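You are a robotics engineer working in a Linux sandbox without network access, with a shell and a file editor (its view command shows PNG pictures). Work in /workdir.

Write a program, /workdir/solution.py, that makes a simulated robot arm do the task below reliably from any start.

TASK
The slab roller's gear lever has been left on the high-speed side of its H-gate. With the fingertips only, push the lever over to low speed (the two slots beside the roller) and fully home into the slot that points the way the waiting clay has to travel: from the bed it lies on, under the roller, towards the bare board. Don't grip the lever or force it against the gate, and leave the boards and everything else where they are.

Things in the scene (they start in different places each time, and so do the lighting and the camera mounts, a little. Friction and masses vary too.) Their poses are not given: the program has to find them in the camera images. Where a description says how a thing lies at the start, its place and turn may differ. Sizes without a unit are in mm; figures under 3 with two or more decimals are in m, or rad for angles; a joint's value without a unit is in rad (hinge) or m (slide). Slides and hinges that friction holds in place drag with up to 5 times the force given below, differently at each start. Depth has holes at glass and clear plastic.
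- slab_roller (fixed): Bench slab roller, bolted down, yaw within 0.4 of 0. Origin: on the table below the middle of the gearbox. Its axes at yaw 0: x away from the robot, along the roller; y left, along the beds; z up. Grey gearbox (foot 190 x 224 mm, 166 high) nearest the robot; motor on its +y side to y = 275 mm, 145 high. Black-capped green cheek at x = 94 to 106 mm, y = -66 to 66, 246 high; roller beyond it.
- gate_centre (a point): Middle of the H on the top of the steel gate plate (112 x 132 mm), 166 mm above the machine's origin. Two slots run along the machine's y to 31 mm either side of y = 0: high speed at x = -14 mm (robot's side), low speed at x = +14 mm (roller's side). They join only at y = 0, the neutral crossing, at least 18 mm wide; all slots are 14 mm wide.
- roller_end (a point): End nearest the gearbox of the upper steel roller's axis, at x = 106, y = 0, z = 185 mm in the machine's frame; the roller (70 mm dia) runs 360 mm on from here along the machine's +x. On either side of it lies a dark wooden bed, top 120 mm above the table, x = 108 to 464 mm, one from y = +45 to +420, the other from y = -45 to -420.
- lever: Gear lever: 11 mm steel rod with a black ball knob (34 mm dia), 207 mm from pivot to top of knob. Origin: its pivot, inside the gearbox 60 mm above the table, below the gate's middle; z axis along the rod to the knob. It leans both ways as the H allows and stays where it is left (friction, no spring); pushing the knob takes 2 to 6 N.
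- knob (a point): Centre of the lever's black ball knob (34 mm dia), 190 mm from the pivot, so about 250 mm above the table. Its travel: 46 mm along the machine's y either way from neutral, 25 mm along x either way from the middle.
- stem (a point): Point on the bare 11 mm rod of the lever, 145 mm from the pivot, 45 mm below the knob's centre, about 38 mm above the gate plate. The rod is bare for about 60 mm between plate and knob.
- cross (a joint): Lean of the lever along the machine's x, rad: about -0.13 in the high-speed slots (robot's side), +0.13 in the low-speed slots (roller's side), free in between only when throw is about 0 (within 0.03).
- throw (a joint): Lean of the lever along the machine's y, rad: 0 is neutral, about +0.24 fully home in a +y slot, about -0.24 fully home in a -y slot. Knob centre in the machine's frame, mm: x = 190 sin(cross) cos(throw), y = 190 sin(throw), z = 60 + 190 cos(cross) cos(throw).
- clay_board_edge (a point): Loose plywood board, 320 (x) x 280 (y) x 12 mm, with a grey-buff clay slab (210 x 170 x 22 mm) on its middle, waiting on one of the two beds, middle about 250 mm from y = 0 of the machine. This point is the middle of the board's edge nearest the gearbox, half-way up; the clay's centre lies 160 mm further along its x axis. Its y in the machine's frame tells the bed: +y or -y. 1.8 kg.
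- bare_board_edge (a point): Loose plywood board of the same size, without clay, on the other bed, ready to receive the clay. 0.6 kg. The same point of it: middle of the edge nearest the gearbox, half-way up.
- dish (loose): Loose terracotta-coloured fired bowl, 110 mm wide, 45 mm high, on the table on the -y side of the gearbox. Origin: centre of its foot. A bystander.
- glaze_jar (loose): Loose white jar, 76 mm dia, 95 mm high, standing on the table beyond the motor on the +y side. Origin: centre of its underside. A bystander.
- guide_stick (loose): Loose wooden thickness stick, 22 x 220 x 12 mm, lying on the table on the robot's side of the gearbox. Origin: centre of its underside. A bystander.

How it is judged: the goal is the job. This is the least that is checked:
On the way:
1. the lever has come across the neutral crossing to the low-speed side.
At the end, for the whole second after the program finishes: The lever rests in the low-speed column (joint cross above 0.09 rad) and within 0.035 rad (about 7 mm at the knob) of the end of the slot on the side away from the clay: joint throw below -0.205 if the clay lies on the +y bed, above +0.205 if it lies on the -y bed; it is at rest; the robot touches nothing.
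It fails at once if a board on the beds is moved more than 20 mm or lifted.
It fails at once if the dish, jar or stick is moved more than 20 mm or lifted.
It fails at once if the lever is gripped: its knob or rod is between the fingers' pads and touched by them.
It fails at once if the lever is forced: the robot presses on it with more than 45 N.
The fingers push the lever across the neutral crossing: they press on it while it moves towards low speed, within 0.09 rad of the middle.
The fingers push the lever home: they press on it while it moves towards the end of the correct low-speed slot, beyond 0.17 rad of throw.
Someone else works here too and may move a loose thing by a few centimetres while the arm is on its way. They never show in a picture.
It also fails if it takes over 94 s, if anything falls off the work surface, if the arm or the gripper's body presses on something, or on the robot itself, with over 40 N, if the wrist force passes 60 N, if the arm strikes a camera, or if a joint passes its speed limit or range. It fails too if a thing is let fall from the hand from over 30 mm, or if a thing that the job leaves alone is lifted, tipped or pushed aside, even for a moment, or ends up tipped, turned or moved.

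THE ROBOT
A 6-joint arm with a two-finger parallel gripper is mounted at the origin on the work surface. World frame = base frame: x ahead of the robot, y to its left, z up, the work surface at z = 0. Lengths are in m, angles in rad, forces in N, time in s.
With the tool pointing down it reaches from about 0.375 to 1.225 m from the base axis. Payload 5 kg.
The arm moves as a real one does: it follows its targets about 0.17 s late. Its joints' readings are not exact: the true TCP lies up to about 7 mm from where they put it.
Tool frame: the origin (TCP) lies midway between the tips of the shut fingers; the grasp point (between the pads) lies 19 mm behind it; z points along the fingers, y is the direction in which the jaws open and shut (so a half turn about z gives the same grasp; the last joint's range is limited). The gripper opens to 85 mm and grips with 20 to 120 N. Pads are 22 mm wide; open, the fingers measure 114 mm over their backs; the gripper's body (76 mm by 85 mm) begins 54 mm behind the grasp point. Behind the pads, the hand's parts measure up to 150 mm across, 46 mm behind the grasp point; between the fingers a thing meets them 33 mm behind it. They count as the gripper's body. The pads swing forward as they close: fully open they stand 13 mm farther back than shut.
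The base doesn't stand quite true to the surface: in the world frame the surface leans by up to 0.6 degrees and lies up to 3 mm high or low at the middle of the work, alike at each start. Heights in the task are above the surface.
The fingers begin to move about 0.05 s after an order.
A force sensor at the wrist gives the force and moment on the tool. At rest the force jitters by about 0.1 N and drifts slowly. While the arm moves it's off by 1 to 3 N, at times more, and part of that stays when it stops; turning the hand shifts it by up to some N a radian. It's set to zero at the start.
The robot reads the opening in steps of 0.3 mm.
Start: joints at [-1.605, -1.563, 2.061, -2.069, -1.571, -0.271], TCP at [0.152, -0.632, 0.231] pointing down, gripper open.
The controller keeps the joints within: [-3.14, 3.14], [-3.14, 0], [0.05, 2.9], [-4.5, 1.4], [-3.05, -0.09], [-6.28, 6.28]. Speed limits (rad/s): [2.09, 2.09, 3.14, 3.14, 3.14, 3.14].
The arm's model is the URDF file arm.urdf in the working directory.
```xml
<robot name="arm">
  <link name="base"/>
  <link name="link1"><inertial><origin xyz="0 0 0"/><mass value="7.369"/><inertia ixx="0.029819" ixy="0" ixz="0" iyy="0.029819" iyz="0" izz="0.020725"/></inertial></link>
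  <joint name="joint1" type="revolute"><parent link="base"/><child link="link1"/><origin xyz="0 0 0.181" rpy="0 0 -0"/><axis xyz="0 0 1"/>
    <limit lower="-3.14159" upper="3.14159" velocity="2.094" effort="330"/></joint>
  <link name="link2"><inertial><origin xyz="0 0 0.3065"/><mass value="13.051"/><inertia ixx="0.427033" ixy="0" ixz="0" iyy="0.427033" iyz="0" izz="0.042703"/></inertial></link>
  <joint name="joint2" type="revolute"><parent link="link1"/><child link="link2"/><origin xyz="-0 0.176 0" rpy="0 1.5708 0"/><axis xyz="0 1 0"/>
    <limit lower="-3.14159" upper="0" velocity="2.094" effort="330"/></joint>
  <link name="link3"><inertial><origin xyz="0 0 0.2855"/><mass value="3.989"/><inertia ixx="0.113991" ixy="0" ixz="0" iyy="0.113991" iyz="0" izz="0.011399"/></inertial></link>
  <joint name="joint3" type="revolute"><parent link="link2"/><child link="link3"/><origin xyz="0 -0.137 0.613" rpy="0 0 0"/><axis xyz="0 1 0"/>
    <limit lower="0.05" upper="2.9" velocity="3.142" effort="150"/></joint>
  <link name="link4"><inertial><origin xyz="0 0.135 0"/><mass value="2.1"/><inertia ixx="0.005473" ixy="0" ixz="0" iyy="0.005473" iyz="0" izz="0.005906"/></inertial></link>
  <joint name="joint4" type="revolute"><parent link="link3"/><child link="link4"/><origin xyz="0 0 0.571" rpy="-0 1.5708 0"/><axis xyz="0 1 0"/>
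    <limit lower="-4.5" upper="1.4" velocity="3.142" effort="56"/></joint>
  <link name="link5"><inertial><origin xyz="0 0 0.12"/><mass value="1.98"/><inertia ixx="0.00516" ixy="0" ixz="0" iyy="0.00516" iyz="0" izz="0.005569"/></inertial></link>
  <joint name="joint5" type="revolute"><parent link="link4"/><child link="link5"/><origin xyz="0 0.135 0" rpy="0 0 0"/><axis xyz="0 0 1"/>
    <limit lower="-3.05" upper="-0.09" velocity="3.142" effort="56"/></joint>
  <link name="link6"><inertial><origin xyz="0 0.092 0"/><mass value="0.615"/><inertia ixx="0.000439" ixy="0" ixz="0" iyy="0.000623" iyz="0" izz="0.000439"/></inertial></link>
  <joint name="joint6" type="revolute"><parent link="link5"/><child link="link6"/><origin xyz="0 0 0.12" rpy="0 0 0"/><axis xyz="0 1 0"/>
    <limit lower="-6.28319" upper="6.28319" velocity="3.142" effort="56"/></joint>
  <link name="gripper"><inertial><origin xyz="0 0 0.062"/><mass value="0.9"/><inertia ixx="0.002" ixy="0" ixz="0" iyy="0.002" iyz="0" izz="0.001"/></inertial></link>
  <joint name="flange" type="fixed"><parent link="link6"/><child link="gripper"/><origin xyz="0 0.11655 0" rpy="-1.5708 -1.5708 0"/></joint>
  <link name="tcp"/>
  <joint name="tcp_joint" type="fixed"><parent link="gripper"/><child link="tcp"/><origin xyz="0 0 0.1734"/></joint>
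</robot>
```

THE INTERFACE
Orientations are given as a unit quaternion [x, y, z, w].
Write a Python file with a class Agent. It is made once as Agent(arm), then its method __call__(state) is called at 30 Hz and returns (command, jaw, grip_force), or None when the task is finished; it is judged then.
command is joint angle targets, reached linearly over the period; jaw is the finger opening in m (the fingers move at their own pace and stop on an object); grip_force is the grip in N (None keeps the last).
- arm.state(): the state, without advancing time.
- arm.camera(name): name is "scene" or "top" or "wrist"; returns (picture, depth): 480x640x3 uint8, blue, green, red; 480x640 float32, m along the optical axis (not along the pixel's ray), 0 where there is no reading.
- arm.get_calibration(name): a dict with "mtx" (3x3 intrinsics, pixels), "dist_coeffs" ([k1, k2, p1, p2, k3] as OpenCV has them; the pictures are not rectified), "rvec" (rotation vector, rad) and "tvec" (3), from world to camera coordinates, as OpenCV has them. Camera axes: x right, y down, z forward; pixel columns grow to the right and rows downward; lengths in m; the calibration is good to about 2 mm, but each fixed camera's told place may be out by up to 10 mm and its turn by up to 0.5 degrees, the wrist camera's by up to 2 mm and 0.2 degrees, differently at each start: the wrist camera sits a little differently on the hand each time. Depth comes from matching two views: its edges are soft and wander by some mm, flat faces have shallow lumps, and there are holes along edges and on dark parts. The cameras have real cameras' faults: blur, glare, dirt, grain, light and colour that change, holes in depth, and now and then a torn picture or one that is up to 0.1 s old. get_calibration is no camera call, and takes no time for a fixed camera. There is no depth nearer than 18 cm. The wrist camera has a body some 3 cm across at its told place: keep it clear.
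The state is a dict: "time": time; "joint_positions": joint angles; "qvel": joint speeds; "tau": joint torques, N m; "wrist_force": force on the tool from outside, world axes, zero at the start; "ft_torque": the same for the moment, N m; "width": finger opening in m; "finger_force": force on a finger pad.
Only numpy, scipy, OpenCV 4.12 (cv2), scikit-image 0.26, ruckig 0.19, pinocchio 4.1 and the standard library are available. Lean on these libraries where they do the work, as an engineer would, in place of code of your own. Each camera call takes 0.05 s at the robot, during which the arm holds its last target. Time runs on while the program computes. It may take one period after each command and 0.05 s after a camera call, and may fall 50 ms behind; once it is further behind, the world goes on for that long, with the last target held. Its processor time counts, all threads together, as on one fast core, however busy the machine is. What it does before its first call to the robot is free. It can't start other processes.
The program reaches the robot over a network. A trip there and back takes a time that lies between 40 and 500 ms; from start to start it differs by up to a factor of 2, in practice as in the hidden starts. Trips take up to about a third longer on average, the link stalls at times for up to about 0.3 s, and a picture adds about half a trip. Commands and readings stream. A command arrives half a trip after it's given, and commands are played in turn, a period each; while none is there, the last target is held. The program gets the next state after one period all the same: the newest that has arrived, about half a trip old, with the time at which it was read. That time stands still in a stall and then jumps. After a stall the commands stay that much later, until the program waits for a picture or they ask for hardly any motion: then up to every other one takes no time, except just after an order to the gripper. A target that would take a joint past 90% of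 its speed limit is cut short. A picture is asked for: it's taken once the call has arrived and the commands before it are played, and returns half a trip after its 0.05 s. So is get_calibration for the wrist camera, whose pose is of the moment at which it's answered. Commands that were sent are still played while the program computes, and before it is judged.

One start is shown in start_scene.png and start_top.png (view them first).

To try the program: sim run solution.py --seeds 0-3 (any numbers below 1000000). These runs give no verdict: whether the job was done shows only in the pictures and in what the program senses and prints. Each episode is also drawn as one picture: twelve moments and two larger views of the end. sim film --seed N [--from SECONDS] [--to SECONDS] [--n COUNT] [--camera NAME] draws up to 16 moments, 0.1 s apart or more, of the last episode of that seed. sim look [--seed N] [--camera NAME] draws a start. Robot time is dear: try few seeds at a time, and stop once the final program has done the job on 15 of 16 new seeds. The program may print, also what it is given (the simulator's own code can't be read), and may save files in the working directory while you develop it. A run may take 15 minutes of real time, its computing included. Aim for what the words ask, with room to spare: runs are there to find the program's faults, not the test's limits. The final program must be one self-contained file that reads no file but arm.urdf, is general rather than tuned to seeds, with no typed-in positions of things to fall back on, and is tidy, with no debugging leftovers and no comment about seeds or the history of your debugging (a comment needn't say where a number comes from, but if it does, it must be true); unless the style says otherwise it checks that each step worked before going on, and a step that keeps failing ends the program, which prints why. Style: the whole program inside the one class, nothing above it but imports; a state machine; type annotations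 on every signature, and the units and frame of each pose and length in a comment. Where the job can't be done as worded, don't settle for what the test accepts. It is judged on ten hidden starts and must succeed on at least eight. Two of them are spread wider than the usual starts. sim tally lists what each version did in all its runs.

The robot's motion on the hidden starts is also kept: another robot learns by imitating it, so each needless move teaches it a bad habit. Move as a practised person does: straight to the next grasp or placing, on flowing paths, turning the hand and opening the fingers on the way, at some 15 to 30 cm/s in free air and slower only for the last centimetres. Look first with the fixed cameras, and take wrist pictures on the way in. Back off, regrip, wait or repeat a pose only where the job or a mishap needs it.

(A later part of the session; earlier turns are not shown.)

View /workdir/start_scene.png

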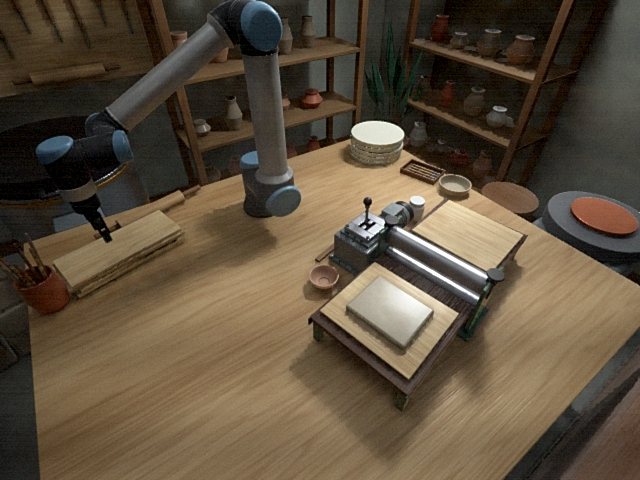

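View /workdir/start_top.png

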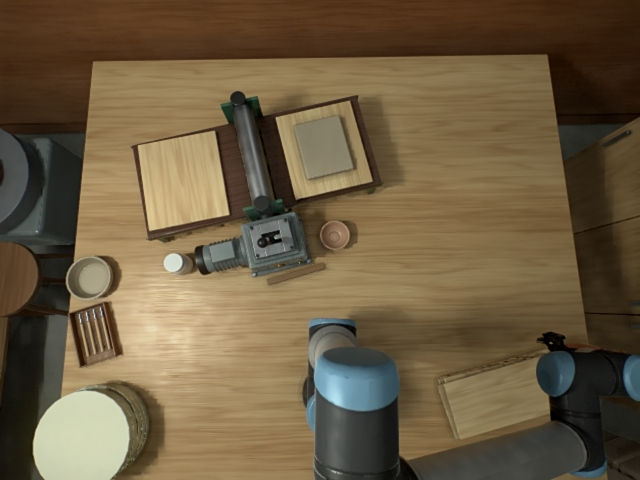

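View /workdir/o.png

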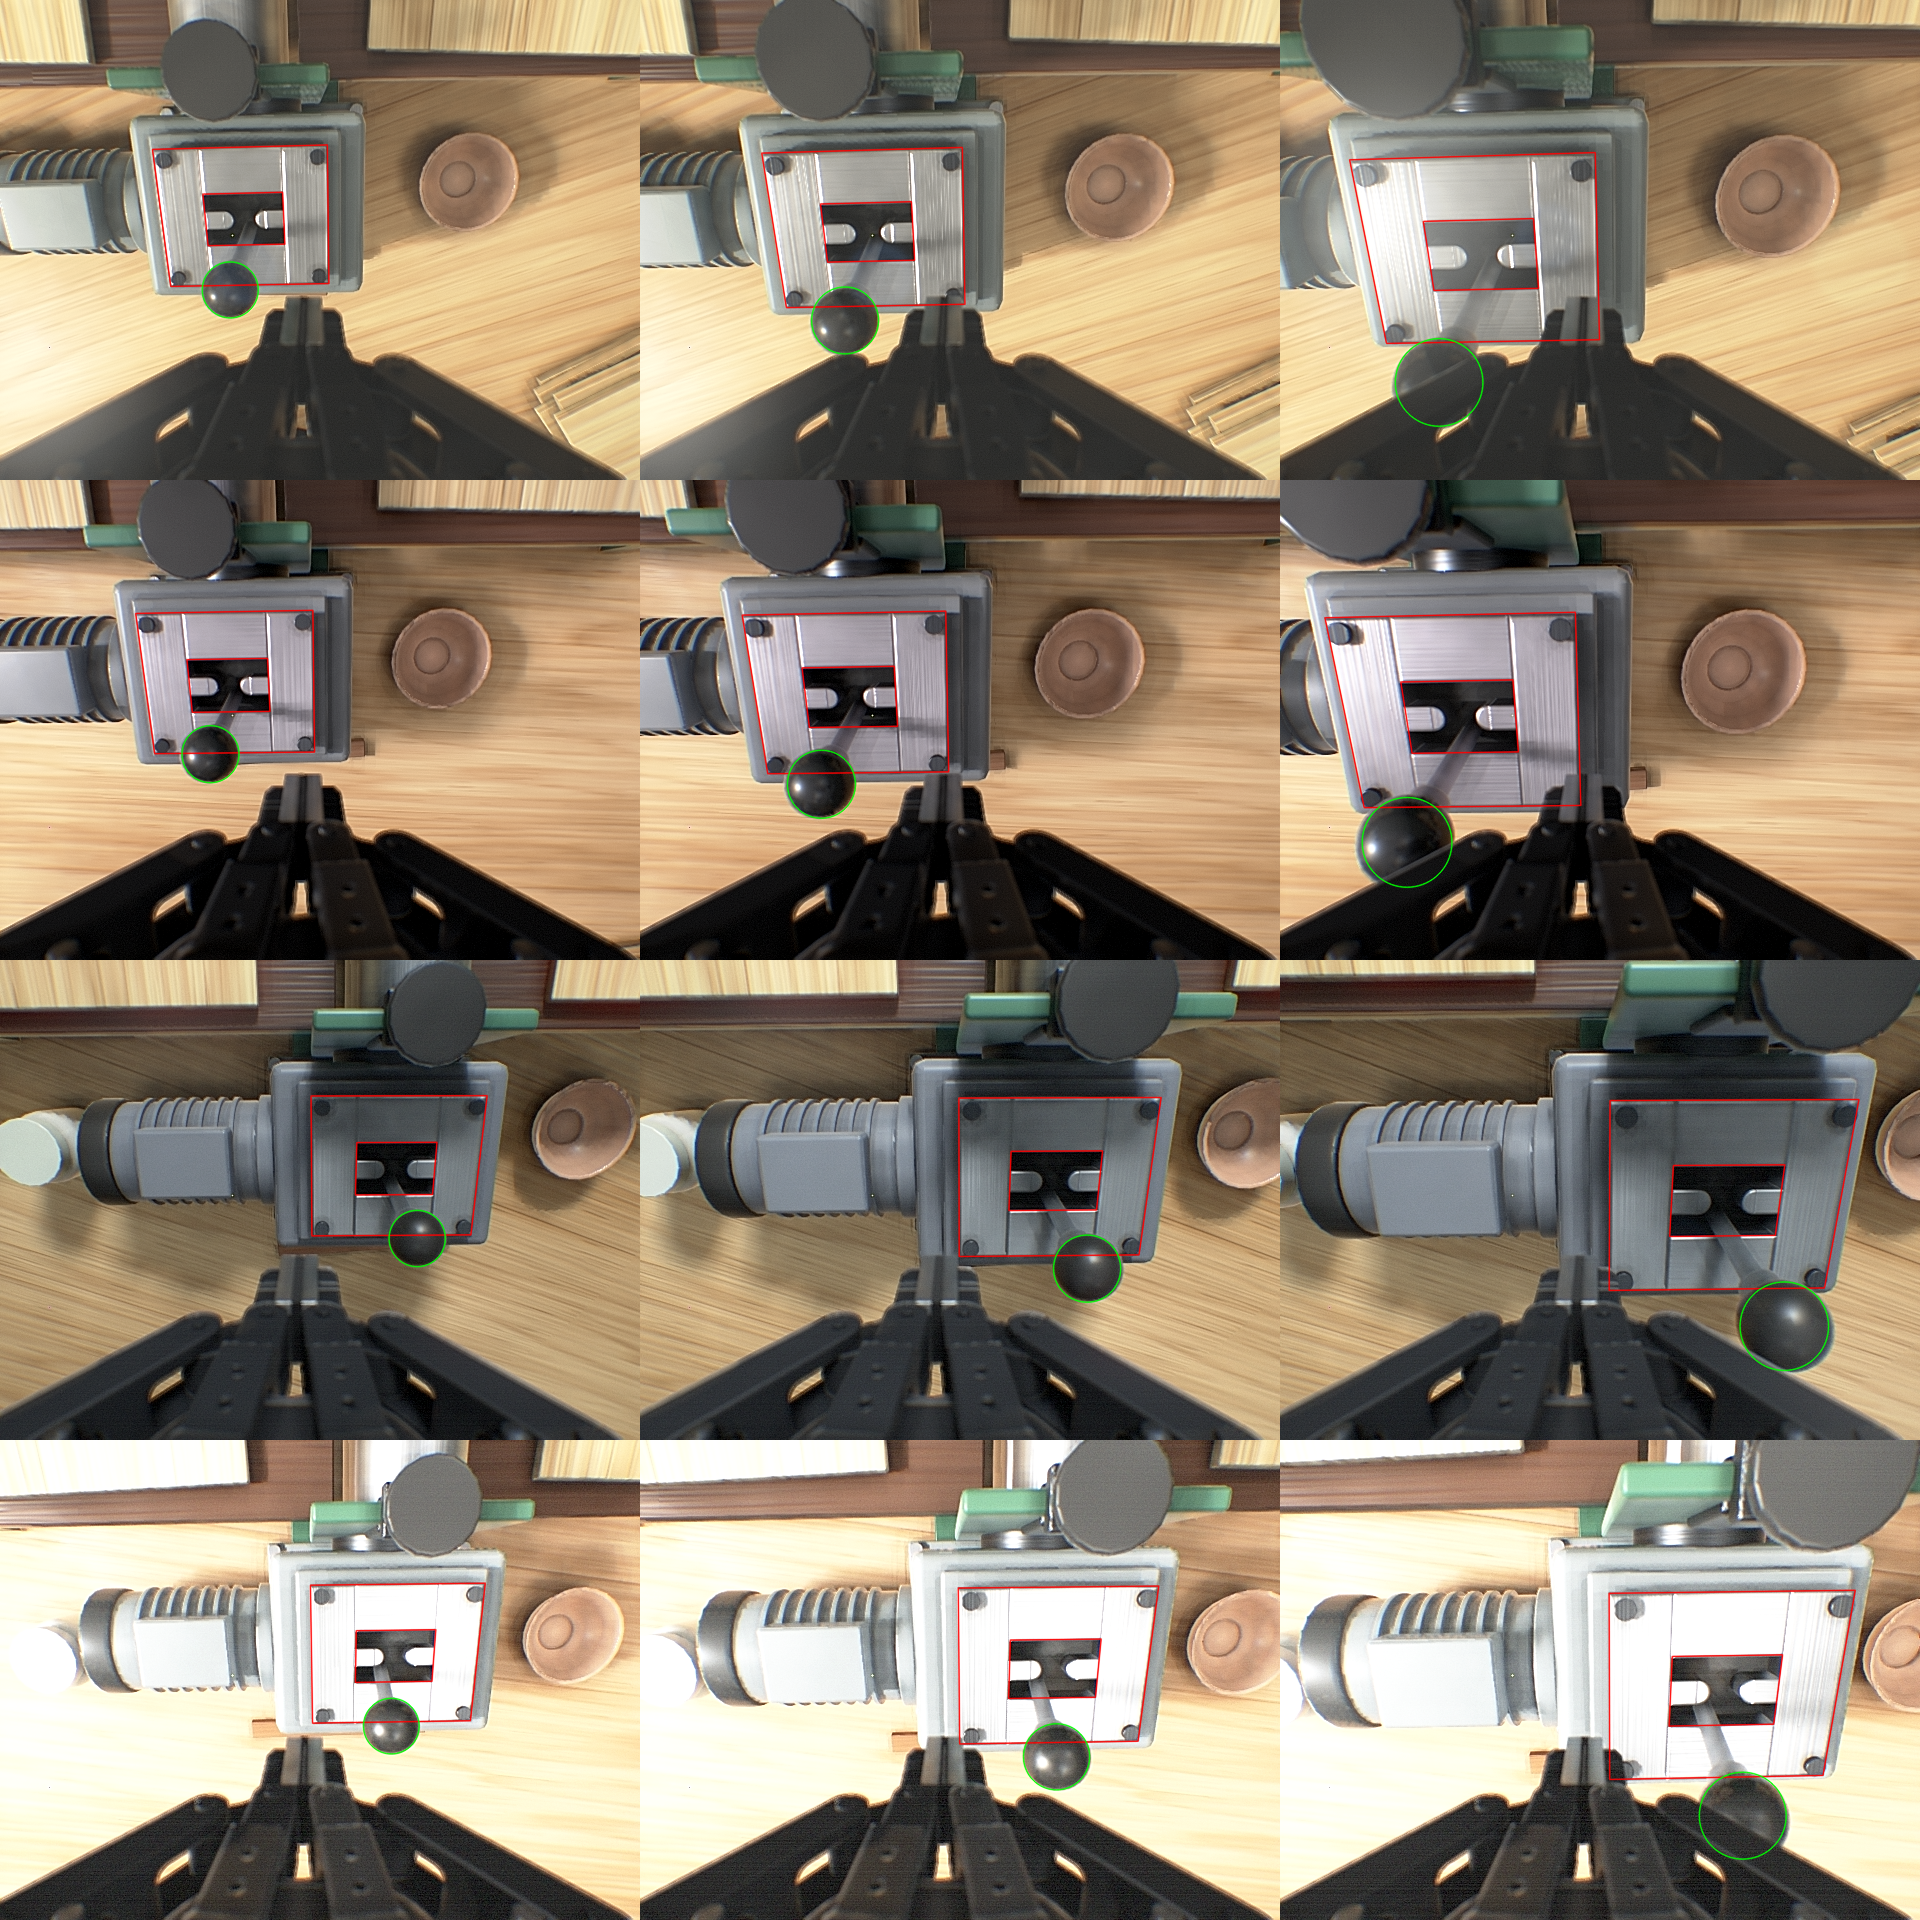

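```bash
cd /workdir; cat > tail.py <<'E'

import pickle
Base=Agent
class Agent(Base):
    def __init__(s,arm):
        s.pics=[]; s.log=[]; s.ins=[]
        class W:
            def state(_): return arm.state()
            def get_calibration(_,n):
                c=arm.get_calibration(n); s.cal[n]=c; return c
            def camera(_,n):
                r=arm.camera(n); s.pics.append((n,r,arm.state())); return r
        s.cal={}
        Base.__init__(s,W())
    def survey(s):
        r=Base.survey(s); print('survey',r,s.machine.translation.round(4),s.way,s.lean.round(3)); return r
    def inspect(s):
        pre=s.machine.homogeneous.copy()
        r=Base.inspect(s); st=s.pics[-1][2]; h=s.hand_pose(st['joint_positions']); d=s.knob(s.lean)-h[:3]; c,n=np.cos(h[3]),np.sin(h[3])
        print('%.2f'%st['time'],r,s.lean.round(3),(s.machine.translation*1e3).round(1),'knob-in-hand',(np.array([c*d[0]+n*d[1],-n*d[0]+c*d[1],d[2]])*1e3).round(1),'Fmax %.1f'%max([0]+[np.linalg.norm(l[3]-s.free_force) for l in s.log if l[4]==len(s.ins)]))
        s.ins.append((len(s.pics)-1,pre,s.machine.homogeneous.copy(),s.lean.copy(),r)); return r
    def __call__(s,st):
        r=Base.__call__(s,st)
        s.log.append((st['time'],st['joint_positions'],s.target,st['wrist_force'],len(s.ins),st['width'],st['finger_force']))
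        if r is None:
            f='data/r_%.3f_%.3f.pkl'%tuple(s.machine.translation[:2]); print(f)
            pickle.dump(dict(pics=s.pics,log=s.log,ins=s.ins,cal=s.cal),open(f,'wb'))
        return r
E
cat solution.py tail.py > dbg.py; sim run dbg.py --seeds 0-1;  sim run dbg.py --seeds 5
```

```text
seed 0: ran (22.45 s, 0.31 s of it while the program computed)
  peaks (forces smoothed over 0.04 s; joint_speed as a share of its limit): {'wrist_N': 8.91, 'joint_speed': 0.62}
  printed:
    survey INSPECT [ 0.5434 -0.078   0.    ] -1.0 [-0.132  0.124]
    4.53 INSPECT [-0.132  0.124] [543.4 -78.    0. ] knob-in-hand [ 38.9  -0.  -60. ] Fmax 2.2
    4.80 NEUTRAL [-0.138  0.096] [539.8 -69.7   4.2] knob-in-hand [ 35.9  -3.7 -55.3] Fmax 0.0
    6.69 CROSS [-0.135  0.021] [538.9 -70.6   4.4] knob-in-hand [25.4 -0.6 10.1] Fmax 9.2
    9.75 HOME [0.138 0.03 ] [535.5 -70.    4.2] knob-in-hand [25.9  3.1  9.5] Fmax 12.4
    13.60 HOME [ 0.142 -0.207] [538.  -70.7   4.8] knob-in-hand [ 44.9   4.5 -58.1] Fmax 9.3
    16.06 HOME [ 0.14  -0.213] [538.3 -70.5   4.8] knob-in-hand [ 44.8   1.8 -58.9] Fmax 5.8
    18.56 HOME [ 0.14  -0.213] [538.2 -70.5   5. ] knob-in-hand [ 44.9   1.6 -58.8] Fmax 3.7
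    21.01 HOME [ 0.14  -0.213] [538.4 -70.7   4.7] knob-in-hand [ 45.3   1.6 -59.2] Fmax 2.8
    Giving up after 4 tries at HOME: the lever stays at cross 0.140, throw -0.213 rad.
    data/r_0.538_-0.071.pkl
seed 1: ran (12.23 s, 0.26 s of it while the program computed)
  peaks (forces smoothed over 0.04 s; joint_speed as a share of its limit): {'wrist_N': 13.36, 'joint_speed': 0.58}
  printed:
    survey INSPECT [0.5272 0.1133 0.    ] 1.0 [-0.132 -0.001]
    4.76 CROSS [-0.132  0.015] [528.4 104.6   5.1] knob-in-hand [ 36.9  -5.8 -54.9] Fmax 3.6
    7.24 HOME [0.107 0.018] [529.2 103.5   4.8] knob-in-hand [23.9 -0.7 10.2] Fmax 9.1
    The lever is home in low speed: cross 0.132, throw 0.234 rad.
    10.81 FINISH [0.132 0.234] [531.  101.3   5.3] knob-in-hand [ 46.   -0.9 -58.9] Fmax 12.6
    data/r_0.531_0.101.pkl
seed 0 drawn, picture: /workdir/pics/film_12_0.png
seed 1 drawn, picture: /workdir/pics/film_12_1.png
2 run
seed 5: ran (14.72 s, 0.27 s of it while the program computed)
  peaks (forces smoothed over 0.04 s; joint_speed as a share of its limit): {'wrist_N': 20.5, 'joint_speed': 0.62}
  printed:
    survey INSPECT [0.4438 0.1536 0.    ] -1.0 [-0.132 -0.16 ]
    4.69 NEUTRAL [-0.129 -0.134] [441.1 159.8   4.8] knob-in-hand [ 49.5   3.2 -54.4] Fmax 3.2
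    6.73 CROSS [-0.128 -0.006] [439.2 159.8   4.5] knob-in-hand [26.5  2.   9.4] Fmax 10.2
    9.69 HOME [0.105 0.   ] [442.1 155.5   4.2] knob-in-hand [26.6 -2.9 10.2] Fmax 10.8
    The lever is home in low speed: cross 0.138, throw -0.240 rad.
    13.30 FINISH [ 0.138 -0.24 ] [442.3 158.2   4.8] knob-in-hand [ 47.3   0.7 -59.3] Fmax 21.9
    data/r_0.442_0.158.pkl
seed 5 drawn, picture: /workdir/pics/film_13_5.png
1 run
```

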